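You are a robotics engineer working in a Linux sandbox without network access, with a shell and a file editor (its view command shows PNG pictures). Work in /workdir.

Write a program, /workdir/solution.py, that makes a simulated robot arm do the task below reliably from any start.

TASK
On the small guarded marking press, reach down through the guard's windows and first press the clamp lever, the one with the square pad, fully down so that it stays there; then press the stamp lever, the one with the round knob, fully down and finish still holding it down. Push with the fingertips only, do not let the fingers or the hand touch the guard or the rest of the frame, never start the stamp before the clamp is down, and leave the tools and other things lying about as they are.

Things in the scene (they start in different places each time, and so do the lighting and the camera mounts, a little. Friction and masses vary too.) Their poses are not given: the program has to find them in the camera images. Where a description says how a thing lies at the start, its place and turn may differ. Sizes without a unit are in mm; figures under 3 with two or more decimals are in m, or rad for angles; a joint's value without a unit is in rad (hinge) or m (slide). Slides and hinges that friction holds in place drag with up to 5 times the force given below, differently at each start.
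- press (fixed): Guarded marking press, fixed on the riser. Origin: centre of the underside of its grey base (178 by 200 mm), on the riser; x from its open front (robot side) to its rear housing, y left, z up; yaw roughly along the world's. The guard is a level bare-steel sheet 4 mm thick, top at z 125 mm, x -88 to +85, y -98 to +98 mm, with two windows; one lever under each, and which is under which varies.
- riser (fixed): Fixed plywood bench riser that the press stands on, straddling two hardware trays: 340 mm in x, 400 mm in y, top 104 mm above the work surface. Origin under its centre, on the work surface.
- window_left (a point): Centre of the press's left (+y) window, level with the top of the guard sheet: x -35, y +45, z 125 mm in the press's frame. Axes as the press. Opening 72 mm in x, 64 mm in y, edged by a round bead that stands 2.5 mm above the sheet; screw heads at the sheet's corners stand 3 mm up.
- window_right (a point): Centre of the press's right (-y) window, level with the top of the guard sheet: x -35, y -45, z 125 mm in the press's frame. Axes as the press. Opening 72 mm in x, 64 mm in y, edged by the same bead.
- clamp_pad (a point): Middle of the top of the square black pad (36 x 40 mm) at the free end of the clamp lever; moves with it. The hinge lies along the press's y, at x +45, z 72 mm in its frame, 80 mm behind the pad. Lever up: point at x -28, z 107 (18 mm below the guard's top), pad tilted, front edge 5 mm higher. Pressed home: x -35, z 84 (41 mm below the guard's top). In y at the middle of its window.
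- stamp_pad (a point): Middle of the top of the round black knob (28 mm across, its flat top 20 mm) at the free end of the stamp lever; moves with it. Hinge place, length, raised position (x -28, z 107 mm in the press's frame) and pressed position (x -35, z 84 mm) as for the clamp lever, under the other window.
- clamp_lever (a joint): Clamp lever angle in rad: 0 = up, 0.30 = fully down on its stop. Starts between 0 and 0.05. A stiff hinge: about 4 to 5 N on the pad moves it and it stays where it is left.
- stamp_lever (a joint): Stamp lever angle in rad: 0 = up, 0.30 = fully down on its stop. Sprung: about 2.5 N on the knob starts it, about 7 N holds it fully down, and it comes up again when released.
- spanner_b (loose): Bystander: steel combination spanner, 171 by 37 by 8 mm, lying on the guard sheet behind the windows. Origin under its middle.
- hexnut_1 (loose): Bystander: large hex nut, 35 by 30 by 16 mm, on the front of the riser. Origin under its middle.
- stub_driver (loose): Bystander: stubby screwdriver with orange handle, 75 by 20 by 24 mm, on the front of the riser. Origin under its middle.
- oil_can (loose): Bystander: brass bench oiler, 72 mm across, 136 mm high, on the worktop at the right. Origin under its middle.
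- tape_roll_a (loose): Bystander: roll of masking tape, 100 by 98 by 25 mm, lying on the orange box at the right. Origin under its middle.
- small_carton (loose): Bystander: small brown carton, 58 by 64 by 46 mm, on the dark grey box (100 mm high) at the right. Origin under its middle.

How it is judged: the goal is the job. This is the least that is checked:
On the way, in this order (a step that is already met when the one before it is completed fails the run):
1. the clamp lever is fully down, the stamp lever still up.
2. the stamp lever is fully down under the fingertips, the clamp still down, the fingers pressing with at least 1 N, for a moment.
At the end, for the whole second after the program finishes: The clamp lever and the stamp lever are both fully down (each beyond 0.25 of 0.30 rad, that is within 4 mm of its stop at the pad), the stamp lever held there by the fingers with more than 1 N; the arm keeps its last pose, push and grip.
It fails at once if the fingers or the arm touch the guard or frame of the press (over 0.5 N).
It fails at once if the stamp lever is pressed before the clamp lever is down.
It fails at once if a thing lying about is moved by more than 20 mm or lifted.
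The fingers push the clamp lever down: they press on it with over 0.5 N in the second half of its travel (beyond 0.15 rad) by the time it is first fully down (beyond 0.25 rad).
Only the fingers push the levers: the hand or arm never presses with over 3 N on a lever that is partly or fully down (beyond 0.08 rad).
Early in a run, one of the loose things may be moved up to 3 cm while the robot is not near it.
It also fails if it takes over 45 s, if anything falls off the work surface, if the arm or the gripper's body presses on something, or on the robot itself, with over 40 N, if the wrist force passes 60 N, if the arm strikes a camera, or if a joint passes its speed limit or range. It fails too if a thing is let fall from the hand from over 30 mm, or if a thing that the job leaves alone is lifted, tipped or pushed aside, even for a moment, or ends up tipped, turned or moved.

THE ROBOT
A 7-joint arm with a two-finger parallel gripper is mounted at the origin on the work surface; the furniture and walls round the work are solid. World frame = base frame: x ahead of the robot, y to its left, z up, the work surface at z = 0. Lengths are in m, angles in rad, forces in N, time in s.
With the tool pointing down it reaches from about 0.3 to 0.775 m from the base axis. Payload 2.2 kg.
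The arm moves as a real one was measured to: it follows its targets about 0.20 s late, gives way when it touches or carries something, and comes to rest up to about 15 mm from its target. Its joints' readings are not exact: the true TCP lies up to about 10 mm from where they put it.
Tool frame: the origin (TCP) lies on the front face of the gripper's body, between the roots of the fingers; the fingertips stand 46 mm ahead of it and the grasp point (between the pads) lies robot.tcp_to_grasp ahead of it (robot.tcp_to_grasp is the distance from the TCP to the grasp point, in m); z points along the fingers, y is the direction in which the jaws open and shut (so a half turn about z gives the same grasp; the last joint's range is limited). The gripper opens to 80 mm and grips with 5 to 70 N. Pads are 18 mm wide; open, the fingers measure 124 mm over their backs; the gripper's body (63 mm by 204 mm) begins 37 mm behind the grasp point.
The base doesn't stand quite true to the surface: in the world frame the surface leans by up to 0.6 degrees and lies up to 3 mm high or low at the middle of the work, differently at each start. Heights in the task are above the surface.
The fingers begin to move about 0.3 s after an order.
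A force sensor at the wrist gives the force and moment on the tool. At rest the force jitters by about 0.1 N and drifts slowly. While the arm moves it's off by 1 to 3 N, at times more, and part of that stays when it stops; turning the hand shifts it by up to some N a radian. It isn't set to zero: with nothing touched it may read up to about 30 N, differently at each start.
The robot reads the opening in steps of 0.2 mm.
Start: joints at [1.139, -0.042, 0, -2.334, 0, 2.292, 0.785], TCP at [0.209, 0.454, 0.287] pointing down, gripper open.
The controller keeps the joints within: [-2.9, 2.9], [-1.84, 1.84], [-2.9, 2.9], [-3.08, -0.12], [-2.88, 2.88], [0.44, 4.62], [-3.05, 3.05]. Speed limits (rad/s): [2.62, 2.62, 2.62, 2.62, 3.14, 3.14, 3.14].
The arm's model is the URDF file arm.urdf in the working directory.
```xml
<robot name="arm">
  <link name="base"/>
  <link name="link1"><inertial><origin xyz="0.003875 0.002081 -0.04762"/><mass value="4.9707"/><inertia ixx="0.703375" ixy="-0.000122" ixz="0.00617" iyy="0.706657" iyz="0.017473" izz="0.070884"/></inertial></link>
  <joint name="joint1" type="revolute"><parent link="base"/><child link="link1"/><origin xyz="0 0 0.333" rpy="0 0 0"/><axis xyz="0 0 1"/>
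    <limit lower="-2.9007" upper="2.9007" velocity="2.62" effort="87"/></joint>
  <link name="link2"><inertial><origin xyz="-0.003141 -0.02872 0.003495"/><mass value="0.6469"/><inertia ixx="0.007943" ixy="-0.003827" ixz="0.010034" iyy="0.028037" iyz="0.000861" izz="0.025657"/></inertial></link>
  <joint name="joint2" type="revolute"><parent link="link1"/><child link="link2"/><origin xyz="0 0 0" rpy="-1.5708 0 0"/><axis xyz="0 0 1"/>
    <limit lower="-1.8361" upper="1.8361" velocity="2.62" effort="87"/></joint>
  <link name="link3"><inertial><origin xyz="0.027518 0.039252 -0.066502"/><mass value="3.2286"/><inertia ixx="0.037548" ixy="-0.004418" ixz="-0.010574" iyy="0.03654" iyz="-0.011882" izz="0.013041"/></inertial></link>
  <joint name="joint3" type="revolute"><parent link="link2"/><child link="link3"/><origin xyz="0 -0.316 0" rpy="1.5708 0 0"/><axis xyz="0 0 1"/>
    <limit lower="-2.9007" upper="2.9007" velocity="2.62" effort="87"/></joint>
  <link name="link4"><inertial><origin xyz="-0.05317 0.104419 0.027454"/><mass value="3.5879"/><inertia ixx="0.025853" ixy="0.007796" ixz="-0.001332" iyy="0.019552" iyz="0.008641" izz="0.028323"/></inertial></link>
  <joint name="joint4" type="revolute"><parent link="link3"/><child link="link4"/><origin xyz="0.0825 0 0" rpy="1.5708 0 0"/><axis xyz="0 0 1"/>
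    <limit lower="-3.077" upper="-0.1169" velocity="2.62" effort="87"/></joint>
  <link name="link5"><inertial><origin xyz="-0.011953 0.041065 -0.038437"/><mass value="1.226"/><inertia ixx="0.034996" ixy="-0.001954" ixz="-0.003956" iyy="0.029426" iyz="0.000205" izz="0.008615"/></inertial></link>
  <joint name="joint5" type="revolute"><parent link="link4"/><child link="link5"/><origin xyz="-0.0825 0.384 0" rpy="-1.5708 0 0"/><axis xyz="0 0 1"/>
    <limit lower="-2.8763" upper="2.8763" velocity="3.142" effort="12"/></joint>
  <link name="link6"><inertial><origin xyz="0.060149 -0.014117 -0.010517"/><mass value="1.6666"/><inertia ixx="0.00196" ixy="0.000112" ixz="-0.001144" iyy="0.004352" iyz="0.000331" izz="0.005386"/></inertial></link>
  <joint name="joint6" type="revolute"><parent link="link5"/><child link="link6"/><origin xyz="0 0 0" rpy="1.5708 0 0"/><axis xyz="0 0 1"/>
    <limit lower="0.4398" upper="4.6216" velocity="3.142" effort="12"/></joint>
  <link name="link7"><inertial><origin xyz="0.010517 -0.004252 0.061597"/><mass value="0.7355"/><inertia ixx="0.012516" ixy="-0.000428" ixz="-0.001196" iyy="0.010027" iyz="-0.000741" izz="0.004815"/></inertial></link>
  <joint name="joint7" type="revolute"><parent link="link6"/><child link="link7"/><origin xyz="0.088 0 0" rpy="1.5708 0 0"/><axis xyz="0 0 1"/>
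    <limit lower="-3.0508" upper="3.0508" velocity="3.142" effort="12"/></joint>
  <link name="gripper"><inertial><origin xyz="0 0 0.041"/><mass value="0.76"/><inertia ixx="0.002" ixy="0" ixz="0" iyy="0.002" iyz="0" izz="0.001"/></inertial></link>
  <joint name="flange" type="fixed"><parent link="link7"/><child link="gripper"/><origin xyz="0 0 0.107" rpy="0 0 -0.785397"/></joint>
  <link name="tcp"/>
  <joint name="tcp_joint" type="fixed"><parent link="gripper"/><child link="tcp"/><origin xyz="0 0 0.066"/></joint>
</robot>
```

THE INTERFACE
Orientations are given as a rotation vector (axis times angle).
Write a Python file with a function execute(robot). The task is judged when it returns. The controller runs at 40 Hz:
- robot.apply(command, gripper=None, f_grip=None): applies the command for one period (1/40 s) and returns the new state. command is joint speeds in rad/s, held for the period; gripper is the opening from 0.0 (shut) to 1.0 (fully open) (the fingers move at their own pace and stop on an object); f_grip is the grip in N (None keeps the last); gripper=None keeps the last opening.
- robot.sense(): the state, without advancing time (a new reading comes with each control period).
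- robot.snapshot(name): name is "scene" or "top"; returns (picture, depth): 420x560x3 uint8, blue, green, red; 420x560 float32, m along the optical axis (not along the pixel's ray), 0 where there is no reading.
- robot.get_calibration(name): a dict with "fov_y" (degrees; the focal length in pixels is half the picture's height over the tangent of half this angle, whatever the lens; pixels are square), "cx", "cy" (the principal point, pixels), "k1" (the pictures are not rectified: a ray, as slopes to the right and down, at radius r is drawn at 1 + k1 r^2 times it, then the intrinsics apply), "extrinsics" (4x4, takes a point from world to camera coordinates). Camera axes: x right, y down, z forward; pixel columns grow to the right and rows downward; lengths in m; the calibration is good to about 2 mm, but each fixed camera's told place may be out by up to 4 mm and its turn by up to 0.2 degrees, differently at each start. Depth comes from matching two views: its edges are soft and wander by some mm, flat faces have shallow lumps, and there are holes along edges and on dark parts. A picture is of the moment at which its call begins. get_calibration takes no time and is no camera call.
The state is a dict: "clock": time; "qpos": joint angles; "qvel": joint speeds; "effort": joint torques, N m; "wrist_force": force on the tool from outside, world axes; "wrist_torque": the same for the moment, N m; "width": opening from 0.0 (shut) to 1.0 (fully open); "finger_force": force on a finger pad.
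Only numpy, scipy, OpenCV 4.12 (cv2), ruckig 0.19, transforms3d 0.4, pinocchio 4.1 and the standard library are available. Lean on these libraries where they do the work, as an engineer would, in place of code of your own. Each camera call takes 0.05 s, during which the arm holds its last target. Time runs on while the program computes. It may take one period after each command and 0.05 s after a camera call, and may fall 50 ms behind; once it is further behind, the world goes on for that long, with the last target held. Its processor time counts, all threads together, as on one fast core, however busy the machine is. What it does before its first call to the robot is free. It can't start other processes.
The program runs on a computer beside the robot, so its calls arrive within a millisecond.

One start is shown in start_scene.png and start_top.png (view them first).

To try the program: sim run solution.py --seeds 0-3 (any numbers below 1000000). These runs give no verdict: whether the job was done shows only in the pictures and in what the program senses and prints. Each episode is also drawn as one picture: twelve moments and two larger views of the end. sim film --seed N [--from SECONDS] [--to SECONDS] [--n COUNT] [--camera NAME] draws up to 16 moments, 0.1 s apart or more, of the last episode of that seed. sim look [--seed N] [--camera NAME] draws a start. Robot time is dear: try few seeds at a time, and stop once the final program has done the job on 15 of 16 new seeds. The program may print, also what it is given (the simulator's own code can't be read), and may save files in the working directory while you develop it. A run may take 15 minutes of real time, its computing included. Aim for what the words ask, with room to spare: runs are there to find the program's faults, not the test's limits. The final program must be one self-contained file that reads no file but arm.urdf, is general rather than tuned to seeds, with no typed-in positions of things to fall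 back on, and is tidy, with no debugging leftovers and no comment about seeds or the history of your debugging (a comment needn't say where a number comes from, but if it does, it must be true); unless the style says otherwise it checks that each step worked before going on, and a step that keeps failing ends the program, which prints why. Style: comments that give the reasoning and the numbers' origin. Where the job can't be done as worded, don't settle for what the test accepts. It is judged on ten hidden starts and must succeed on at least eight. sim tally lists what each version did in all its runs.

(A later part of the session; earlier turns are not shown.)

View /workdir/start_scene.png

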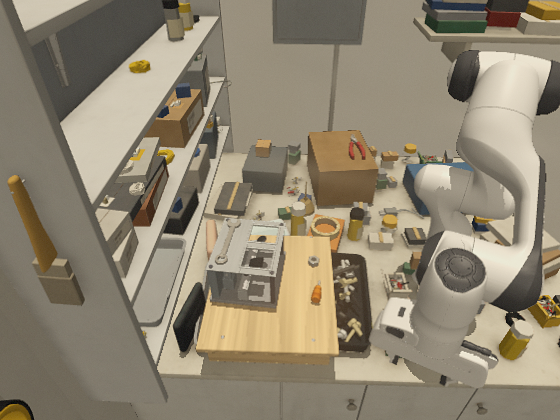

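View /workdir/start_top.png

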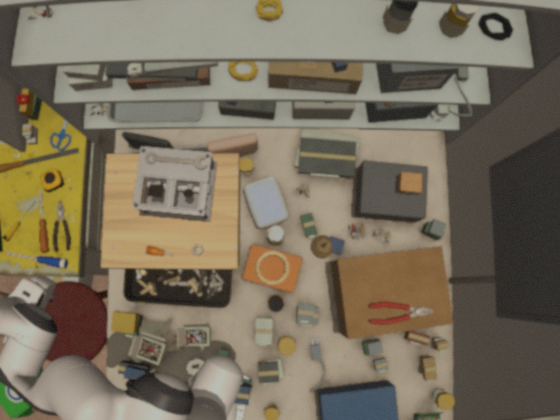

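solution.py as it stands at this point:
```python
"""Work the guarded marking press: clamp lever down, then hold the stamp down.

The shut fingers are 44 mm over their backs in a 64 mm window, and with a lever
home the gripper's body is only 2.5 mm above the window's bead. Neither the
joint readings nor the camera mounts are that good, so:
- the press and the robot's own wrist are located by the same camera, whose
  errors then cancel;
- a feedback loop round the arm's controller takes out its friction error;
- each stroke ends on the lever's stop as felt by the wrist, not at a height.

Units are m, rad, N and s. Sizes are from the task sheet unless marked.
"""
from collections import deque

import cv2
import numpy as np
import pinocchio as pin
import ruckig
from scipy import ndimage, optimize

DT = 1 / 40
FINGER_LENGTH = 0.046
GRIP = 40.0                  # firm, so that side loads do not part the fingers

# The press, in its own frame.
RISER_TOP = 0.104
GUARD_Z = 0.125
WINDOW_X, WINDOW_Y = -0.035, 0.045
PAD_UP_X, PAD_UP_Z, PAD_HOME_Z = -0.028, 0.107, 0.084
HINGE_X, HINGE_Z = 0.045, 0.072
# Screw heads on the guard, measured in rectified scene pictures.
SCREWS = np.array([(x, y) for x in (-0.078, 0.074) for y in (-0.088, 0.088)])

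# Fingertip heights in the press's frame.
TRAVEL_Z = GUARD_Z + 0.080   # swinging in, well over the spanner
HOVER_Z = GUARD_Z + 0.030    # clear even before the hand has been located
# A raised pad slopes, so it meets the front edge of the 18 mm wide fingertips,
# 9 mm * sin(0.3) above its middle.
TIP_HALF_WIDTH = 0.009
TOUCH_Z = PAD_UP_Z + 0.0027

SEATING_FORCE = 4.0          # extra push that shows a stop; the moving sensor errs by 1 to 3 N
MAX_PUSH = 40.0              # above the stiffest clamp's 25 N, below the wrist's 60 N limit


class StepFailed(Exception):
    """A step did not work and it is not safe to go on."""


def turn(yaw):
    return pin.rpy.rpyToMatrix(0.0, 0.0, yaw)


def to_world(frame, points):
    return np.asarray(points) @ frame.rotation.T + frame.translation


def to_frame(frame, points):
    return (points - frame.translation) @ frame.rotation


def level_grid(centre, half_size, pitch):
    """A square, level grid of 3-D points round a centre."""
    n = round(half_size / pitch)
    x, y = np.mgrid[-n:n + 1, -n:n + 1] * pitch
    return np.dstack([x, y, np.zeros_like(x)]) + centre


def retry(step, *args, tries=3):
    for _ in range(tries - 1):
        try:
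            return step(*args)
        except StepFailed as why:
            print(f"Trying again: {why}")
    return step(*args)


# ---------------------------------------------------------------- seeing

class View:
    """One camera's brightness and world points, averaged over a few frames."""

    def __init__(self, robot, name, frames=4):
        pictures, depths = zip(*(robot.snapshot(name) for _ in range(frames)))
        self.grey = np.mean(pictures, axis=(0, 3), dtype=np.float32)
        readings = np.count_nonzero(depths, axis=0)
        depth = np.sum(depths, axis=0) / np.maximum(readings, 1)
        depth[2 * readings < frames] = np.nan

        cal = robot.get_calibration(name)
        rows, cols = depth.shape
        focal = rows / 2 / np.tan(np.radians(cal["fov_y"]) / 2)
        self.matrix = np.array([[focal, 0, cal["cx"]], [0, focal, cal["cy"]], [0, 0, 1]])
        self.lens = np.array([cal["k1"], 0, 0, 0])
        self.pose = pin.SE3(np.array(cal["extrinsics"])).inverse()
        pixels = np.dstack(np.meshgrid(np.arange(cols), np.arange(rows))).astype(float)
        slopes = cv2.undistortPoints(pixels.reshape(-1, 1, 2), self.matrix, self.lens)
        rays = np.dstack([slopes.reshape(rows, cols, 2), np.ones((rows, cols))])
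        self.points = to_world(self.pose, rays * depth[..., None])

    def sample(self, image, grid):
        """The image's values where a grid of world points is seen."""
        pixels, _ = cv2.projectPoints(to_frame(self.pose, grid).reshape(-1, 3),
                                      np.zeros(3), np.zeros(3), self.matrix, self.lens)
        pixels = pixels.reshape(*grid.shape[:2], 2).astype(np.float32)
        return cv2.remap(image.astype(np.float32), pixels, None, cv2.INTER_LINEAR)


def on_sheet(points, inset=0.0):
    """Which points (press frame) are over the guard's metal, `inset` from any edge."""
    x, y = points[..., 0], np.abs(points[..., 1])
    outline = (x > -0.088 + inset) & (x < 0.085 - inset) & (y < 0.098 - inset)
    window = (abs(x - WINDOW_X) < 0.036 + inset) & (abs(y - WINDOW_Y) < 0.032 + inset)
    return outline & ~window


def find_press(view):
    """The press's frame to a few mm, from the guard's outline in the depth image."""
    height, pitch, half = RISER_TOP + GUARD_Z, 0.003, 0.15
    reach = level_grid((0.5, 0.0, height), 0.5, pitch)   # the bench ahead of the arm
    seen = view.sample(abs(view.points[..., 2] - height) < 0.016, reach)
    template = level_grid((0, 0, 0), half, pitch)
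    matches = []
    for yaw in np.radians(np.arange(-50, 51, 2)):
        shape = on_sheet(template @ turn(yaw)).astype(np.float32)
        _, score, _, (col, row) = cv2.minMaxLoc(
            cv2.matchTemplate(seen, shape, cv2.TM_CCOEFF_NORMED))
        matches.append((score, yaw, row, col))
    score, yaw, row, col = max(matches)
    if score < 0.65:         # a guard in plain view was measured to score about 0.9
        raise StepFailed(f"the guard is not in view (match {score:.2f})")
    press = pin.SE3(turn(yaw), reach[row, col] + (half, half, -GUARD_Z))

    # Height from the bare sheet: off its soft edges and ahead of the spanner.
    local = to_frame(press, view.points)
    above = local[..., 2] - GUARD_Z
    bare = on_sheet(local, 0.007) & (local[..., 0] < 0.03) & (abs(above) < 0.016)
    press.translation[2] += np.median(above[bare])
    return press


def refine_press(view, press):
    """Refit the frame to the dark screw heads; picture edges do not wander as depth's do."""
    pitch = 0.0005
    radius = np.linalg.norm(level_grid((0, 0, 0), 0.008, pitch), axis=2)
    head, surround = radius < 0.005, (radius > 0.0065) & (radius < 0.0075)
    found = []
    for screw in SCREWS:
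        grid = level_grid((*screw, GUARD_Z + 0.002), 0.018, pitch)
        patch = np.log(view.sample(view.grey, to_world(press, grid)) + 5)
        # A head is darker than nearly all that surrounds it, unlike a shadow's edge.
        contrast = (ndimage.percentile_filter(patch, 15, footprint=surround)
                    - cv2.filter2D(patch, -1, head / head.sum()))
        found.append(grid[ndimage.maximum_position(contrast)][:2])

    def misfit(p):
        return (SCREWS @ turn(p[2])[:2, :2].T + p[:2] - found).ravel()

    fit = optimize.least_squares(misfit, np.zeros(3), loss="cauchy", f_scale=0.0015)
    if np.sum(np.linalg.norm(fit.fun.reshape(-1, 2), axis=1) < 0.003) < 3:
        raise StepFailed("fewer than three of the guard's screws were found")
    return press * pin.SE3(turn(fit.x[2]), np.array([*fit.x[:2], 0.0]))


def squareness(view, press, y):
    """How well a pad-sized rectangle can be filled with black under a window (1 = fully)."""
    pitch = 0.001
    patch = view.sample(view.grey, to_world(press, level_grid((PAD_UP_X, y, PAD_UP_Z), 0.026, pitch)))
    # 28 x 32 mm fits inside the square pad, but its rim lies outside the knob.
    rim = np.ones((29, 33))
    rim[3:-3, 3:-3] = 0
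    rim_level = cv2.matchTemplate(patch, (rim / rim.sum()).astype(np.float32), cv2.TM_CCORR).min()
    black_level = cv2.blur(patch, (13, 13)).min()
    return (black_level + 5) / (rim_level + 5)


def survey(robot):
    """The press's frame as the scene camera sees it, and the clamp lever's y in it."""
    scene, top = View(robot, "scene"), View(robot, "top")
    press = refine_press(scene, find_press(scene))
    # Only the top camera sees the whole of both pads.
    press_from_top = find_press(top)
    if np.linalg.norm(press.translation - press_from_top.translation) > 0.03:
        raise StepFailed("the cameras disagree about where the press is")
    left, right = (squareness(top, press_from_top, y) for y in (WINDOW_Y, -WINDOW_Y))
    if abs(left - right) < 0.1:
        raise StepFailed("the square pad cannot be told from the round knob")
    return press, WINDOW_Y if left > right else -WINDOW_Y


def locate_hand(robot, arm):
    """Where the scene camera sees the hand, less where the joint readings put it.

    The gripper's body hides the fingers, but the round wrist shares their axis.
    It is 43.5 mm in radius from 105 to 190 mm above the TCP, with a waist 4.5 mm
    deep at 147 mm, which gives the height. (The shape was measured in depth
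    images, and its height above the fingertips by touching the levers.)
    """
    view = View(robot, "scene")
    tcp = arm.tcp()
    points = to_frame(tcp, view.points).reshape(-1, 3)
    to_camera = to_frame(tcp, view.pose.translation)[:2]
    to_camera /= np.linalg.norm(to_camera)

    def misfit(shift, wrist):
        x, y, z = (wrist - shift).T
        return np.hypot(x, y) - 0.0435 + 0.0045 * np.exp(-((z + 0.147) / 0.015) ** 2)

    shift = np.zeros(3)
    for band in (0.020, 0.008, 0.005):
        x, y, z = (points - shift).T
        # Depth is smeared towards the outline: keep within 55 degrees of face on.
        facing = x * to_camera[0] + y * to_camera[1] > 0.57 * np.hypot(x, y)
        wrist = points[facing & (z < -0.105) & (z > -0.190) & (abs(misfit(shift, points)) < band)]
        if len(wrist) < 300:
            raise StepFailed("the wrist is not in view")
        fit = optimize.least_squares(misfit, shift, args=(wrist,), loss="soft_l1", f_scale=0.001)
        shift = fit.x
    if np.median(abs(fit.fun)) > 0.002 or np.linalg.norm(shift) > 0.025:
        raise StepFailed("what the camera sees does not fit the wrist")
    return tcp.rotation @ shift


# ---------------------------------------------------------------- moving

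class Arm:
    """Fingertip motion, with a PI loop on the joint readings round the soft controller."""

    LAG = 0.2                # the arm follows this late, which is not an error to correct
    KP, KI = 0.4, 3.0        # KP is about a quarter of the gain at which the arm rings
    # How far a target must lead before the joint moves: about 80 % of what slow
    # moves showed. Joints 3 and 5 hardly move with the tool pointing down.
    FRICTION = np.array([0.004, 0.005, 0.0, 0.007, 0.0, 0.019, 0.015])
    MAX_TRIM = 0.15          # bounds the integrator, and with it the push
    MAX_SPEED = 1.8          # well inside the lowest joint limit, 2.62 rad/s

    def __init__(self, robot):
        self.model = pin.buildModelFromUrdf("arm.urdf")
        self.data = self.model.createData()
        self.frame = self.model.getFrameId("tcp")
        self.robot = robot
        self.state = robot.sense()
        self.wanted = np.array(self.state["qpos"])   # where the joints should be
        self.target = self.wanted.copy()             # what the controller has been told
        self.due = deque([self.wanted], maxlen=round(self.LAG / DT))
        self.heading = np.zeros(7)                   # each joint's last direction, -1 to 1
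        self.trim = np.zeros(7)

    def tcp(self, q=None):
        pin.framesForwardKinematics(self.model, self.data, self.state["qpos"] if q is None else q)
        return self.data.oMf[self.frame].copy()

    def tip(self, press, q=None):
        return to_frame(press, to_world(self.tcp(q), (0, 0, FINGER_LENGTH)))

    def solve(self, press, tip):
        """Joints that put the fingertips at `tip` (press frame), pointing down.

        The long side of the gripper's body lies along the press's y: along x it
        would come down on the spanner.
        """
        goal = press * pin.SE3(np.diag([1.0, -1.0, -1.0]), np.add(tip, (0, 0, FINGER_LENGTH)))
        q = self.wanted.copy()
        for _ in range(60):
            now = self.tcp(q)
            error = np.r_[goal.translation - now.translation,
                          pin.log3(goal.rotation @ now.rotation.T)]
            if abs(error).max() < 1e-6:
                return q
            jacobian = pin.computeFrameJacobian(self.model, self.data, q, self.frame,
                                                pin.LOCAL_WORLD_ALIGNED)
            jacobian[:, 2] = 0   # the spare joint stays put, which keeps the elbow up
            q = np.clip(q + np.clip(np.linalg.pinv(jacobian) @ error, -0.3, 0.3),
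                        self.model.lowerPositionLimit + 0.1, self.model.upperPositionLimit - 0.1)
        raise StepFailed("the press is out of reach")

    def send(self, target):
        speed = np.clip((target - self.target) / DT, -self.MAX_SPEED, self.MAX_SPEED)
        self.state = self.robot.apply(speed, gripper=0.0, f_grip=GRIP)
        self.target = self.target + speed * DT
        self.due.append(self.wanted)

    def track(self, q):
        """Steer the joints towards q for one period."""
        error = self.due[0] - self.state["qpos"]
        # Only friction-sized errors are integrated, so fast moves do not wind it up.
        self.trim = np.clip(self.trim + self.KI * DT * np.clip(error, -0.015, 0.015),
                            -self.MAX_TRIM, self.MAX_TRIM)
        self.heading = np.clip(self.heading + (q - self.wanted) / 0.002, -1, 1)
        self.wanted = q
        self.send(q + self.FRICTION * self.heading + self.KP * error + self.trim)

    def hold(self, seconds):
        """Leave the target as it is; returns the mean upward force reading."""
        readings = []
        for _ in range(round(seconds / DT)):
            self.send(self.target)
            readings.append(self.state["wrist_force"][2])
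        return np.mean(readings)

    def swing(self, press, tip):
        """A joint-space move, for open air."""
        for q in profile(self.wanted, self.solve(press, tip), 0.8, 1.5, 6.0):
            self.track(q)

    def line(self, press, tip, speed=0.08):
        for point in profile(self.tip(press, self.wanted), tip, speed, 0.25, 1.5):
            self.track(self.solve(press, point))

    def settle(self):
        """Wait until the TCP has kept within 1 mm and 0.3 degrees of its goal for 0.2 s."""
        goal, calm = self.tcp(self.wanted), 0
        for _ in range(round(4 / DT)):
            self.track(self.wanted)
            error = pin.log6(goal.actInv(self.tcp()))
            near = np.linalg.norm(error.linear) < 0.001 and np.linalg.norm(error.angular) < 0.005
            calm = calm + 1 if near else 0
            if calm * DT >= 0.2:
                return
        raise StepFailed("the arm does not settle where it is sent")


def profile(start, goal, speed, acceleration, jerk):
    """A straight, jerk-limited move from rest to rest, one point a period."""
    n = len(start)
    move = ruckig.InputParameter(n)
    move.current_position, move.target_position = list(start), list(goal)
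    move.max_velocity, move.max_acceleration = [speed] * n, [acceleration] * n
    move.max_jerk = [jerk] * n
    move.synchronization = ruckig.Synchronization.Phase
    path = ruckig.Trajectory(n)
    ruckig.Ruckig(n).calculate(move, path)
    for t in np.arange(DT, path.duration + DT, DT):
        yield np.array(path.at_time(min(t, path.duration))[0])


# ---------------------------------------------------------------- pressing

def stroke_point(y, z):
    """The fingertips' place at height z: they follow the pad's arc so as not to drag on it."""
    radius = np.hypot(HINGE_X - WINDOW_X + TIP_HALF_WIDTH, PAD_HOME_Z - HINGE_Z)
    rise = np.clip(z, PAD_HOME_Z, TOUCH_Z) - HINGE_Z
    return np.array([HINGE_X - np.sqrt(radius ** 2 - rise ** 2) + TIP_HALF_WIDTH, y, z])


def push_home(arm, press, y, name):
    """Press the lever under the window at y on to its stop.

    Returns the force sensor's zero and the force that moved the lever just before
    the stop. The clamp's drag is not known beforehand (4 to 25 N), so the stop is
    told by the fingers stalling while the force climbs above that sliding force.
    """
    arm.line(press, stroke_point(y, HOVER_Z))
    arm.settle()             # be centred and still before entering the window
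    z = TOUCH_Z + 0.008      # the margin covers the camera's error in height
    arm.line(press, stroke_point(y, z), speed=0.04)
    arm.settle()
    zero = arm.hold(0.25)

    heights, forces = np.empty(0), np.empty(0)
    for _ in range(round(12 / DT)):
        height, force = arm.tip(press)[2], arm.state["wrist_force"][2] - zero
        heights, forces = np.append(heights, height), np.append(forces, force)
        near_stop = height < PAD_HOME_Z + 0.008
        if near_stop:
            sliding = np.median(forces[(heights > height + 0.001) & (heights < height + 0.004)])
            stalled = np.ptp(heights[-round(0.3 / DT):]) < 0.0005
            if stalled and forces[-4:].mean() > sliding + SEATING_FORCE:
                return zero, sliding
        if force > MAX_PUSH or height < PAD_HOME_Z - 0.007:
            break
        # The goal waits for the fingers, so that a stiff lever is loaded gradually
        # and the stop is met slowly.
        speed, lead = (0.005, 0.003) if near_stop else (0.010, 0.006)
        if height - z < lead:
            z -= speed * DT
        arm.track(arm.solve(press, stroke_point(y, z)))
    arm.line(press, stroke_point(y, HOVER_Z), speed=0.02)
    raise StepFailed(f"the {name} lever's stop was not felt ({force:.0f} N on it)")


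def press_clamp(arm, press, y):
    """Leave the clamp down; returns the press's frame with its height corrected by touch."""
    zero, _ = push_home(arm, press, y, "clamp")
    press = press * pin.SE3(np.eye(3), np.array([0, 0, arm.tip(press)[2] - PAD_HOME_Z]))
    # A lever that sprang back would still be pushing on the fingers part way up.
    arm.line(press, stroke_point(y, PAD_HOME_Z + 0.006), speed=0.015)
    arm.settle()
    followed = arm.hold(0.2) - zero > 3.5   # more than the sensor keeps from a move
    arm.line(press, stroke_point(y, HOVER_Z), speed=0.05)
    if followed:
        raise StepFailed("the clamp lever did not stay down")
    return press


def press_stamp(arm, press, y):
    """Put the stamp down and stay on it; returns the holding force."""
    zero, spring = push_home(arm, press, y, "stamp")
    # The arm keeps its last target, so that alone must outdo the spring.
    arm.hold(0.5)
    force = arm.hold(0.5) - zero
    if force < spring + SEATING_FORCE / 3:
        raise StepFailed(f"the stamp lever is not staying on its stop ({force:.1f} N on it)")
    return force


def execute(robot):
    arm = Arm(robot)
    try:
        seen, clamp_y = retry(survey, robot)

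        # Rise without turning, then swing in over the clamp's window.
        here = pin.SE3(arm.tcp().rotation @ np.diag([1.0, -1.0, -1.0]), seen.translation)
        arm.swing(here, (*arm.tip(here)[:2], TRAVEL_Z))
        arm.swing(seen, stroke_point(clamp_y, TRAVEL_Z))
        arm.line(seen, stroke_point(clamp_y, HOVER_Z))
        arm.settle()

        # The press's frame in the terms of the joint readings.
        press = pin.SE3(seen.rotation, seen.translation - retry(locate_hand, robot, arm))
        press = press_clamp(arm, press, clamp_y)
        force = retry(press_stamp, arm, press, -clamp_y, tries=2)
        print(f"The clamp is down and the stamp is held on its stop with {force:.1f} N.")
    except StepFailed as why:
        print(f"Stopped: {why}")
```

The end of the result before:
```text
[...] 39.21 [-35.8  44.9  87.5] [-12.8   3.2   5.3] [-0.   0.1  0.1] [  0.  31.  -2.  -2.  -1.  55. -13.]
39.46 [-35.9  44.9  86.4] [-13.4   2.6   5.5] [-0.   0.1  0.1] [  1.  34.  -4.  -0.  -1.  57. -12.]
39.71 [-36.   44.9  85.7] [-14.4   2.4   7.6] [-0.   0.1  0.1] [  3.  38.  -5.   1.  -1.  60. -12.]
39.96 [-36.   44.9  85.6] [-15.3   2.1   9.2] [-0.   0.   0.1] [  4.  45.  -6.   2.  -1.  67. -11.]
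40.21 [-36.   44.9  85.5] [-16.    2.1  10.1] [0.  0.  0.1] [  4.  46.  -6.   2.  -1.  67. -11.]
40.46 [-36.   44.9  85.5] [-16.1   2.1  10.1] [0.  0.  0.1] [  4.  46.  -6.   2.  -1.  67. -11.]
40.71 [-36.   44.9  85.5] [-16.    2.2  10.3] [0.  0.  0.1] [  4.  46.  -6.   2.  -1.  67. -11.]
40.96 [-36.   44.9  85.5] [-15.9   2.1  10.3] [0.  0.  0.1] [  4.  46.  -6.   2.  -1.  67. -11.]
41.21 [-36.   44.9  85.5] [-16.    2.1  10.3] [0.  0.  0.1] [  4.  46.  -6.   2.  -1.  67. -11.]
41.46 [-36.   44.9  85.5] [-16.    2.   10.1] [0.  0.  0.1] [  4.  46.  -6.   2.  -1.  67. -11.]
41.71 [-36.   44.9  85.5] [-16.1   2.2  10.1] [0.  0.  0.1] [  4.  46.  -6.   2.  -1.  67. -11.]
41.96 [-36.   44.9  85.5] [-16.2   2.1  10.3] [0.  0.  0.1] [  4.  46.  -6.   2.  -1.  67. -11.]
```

```bash
cd /workdir; head -7 ed.py > ed2.py; cat >> ed2.py <<'E'
between('    def settle','def profile','''    def settle(self):
        """Wait until the hand has been steady over its goal for 0.2 s.

        2.5 mm is a quarter of the fingers' side clearance. Height is left loose,
        as every stroke ends by touch.
        """
        goal, calm = self.tcp(self.wanted), 0
        for _ in range(round(4 / DT)):
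            self.track(self.wanted)
            error = pin.log6(goal.actInv(self.tcp()))
            near = (np.hypot(*error.linear[:2]) < 0.0025 and abs(error.linear[2]) < 0.005
                    and np.linalg.norm(error.angular) < 0.01)
            calm = calm + 1 if near and abs(self.state["qvel"]).max() < 0.03 else 0
            if calm * DT >= 0.2:
                return
        raise StepFailed("the arm does not settle where it is sent")


''')
rep('''    return tcp.rotation @ shift
''','''    return tcp.rotation @ shift + WRIST_TO_TIP_BIAS
''')
rep('''
# The press, in its own frame.''','''# Side-on pictures of the fingertips put them this far (world axes) from where
# the fit to the wrist does.
WRIST_TO_TIP_BIAS = np.array([-0.003, -0.002, 0.0])

# The press, in its own frame.''')
rep("heights, forces = np.empty(0), np.empty(0)","heights, forces, give = np.empty(0), np.empty(0), 0.0")
rep('''        height, force = arm.tip(press)[2], arm.state["wrist_force"][2] - zero
''','''        height = arm.tip(press)[2]
        drag, _, force = (arm.state["wrist_force"] - zero) @ press.rotation
''')
rep('''        arm.track(arm.solve(press, stroke_point(y, z)))
''','''        # The fingertips stick to the pad; yielding a little along the lever keeps
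        # the integrator from building a side load that would make them skid.
        if force > 2.0:
            give = np.clip(give + 0.0004 * drag * DT, -0.0025, 0.0025)
        arm.track(arm.solve(press, stroke_point(y, z) + (give, 0, 0)))
''')
rep('mean upward force reading','mean wrist force reading')
rep('''readings.append(self.state["wrist_force"][2])
        return np.mean(readings)''','''readings.append(self.state["wrist_force"])
        return np.mean(readings, axis=0)''')
rep("arm.hold(0.2) - zero > 3.5","(arm.hold(0.2) - zero)[2] > 3.5")
rep("arm.hold(0.5) - zero\n","(arm.hold(0.5) - zero)[2]\n")
rep("PAD_HOME_Z + 0.006), speed=0.015","PAD_HOME_Z + 0.010), speed=0.015")
open('solution.py','w').write(s)
E
python3 ed2.py; cat solution.py tail.py > dbg.py; sim run dbg.py --seeds 5-10; python3 an.py 6
```

View /workdir/v.png

```text
seed 5: ran (27.6 s, 0.4 s of it while the program computed)
  peaks (forces smoothed over 0.04 s; joint_speed as a share of its limit): {'wrist_N': 11.95, 'joint_speed': 0.32}
  printed:
    sq 0.77 sq 0.35 press [539.6 149.2 105.4] 11.2 0.045
    hand [-1.  -1.1 -4.1]
    The clamp is down and the stamp is held on its stop with 11.4 N.
    key 0.130341
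seed 6: ran (28.17 s, 0.38 s of it while the program computed)
  peaks (forces smoothed over 0.04 s; joint_speed as a share of its limit): {'wrist_N': 16.99, 'joint_speed': 0.32}
  printed:
    sq 0.88 sq 0.56 press [507.6 132.  107.6] 15.1 0.045
    hand [-2.  -1.9 -4.3]
    The clamp is down and the stamp is held on its stop with 11.2 N.
    key 0.155778
seed 7: ran (29.95 s, 0.35 s of it while the program computed)
  peaks (forces smoothed over 0.04 s; joint_speed as a share of its limit): {'wrist_N': 18.2, 'joint_speed': 0.32}
  printed:
    sq 0.41 sq 0.84 press [516.7 167.7 106.3] -0.1 -0.045
    hand [-7.8  1.6 -9.7]
    The clamp is down and the stamp is held on its stop with 11.4 N.
    key 0.154232
seed 8: ran (28.01 s, 0.38 s of it while the program computed)
  peaks (forces smoothed over 0.04 s; joint_speed as a share of its limit): {'wrist_N': 15.32, 'joint_speed': 0.32}
  printed:
    sq 0.76 sq 0.39 press [526.5 151.5 100.5] -14.8 0.045
    hand [-1.7 -2.9 -7.1]
    The clamp is down and the stamp is held on its stop with 11.3 N.
    key 0.133147
seed 9: ran (28.72 s, 0.37 s of it while the program computed)
  peaks (forces smoothed over 0.04 s; joint_speed as a share of its limit): {'wrist_N': 11.62, 'joint_speed': 0.32}
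  printed:
    sq 0.79 sq 0.44 press [563.3 154.  103. ] 2.8 0.045
    hand [-8.1  3.  -5.6]
    The clamp is down and the stamp is held on its stop with 11.0 N.
    key 0.124756
seed 10: ran (28.42 s, 0.34 s of it while the program computed)
  peaks (forces smoothed over 0.04 s; joint_speed as a share of its limit): {'wrist_N': 16.92, 'joint_speed': 0.32}
  printed:
    sq 0.52 sq 0.90 press [538.5  91.  103.6] -8.2 -0.045
    hand [-6.4 -0.5 -6.9]
    The clamp is down and the stamp is held on its stop with 11.0 N.
    key 0.144825
seed 5 drawn, picture: /workdir/pics/film_22_5.png
seed 6 drawn, picture: /workdir/pics/film_22_6.png
seed 7 drawn, picture: /workdir/pics/film_22_7.png
seed 8 drawn, picture: /workdir/pics/film_22_8.png
seed 9 drawn, picture: /workdir/pics/film_22_9.png
seed 10 drawn, picture: /workdir/pics/film_22_10.png
6 run
d/r0.130341.pk 0 t 12.3 zmin 85.3 zend 85.4 xyerr [0.5 0.5] tilt 0.55 Fmax [ 2.2  1.8 11.6] Fend 9.8  w 0.006
d/r0.130341.pk 1 t 24.3 zmin 83.1 zend 83.1 xyerr [0.5 0.5] tilt 0.27 Fmax [ 3.5  0.9 11.6] Fend 11.4 lastsec min 11.2 w 0.006
d/r0.133147.pk 0 t 12.8 zmin 84.6 zend 84.7 xyerr [0.3 0.2] tilt 0.67 Fmax [ 2.6  2.1 15.2] Fend 13.6  w 0.006
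d/r0.133147.pk 1 t 24.7 zmin 83.8 zend 83.9 xyerr [0.4 0.4] tilt 0.20 Fmax [ 3.1  3.6 11.4] Fend 11.4 lastsec min 11.1 w 0.006
d/r0.155778.pk 0 t 12.9 zmin 83.7 zend 83.7 xyerr [0.5 0.3] tilt 0.76 Fmax [ 2.9  1.7 16.9] Fend 15.4  w 0.006
d/r0.155778.pk 1 t 24.9 zmin 83.7 zend 83.7 xyerr [0.4 0.3] tilt 0.26 Fmax [ 3.1  0.8 11.5] Fend 11.3 lastsec min 11.1 w 0.006
d/r0.154232.pk 0 t 14.6 zmin 80.2 zend 80.3 xyerr [1.3 0.6] tilt 0.71 Fmax [ 5.   1.3 18.2] Fend 16.0  w 0.006
d/r0.154232.pk 1 t 26.6 zmin 84.9 zend 84.9 xyerr [0.6 0.5] tilt 0.19 Fmax [ 1.7  1.8 11.7] Fend 11.7 lastsec min 11.3 w 0.006
d/r0.124756.pk 0 t 13.7 zmin 82.4 zend 82.4 xyerr [0.8 0.5] tilt 0.42 Fmax [ 3.9  1.  11.1] Fend 8.5  w 0.006
d/r0.124756.pk 1 t 25.4 zmin 84.0 zend 84.0 xyerr [0.4 0.6] tilt 0.23 Fmax [ 2.6  2.2 11.3] Fend 11.1 lastsec min 10.9 w 0.006
d/r0.144825.pk 0 t 13.2 zmin 84.2 zend 84.2 xyerr [0.6 0.5] tilt 0.75 Fmax [ 3.5  1.7 16.9] Fend 15.2  w 0.006
d/r0.144825.pk 1 t 25.1 zmin 84.5 zend 84.5 xyerr [0.5 0.5] tilt 0.22 Fmax [ 2.1  2.1 11.3] Fend 11.0 lastsec min 10.7 w 0.006
```

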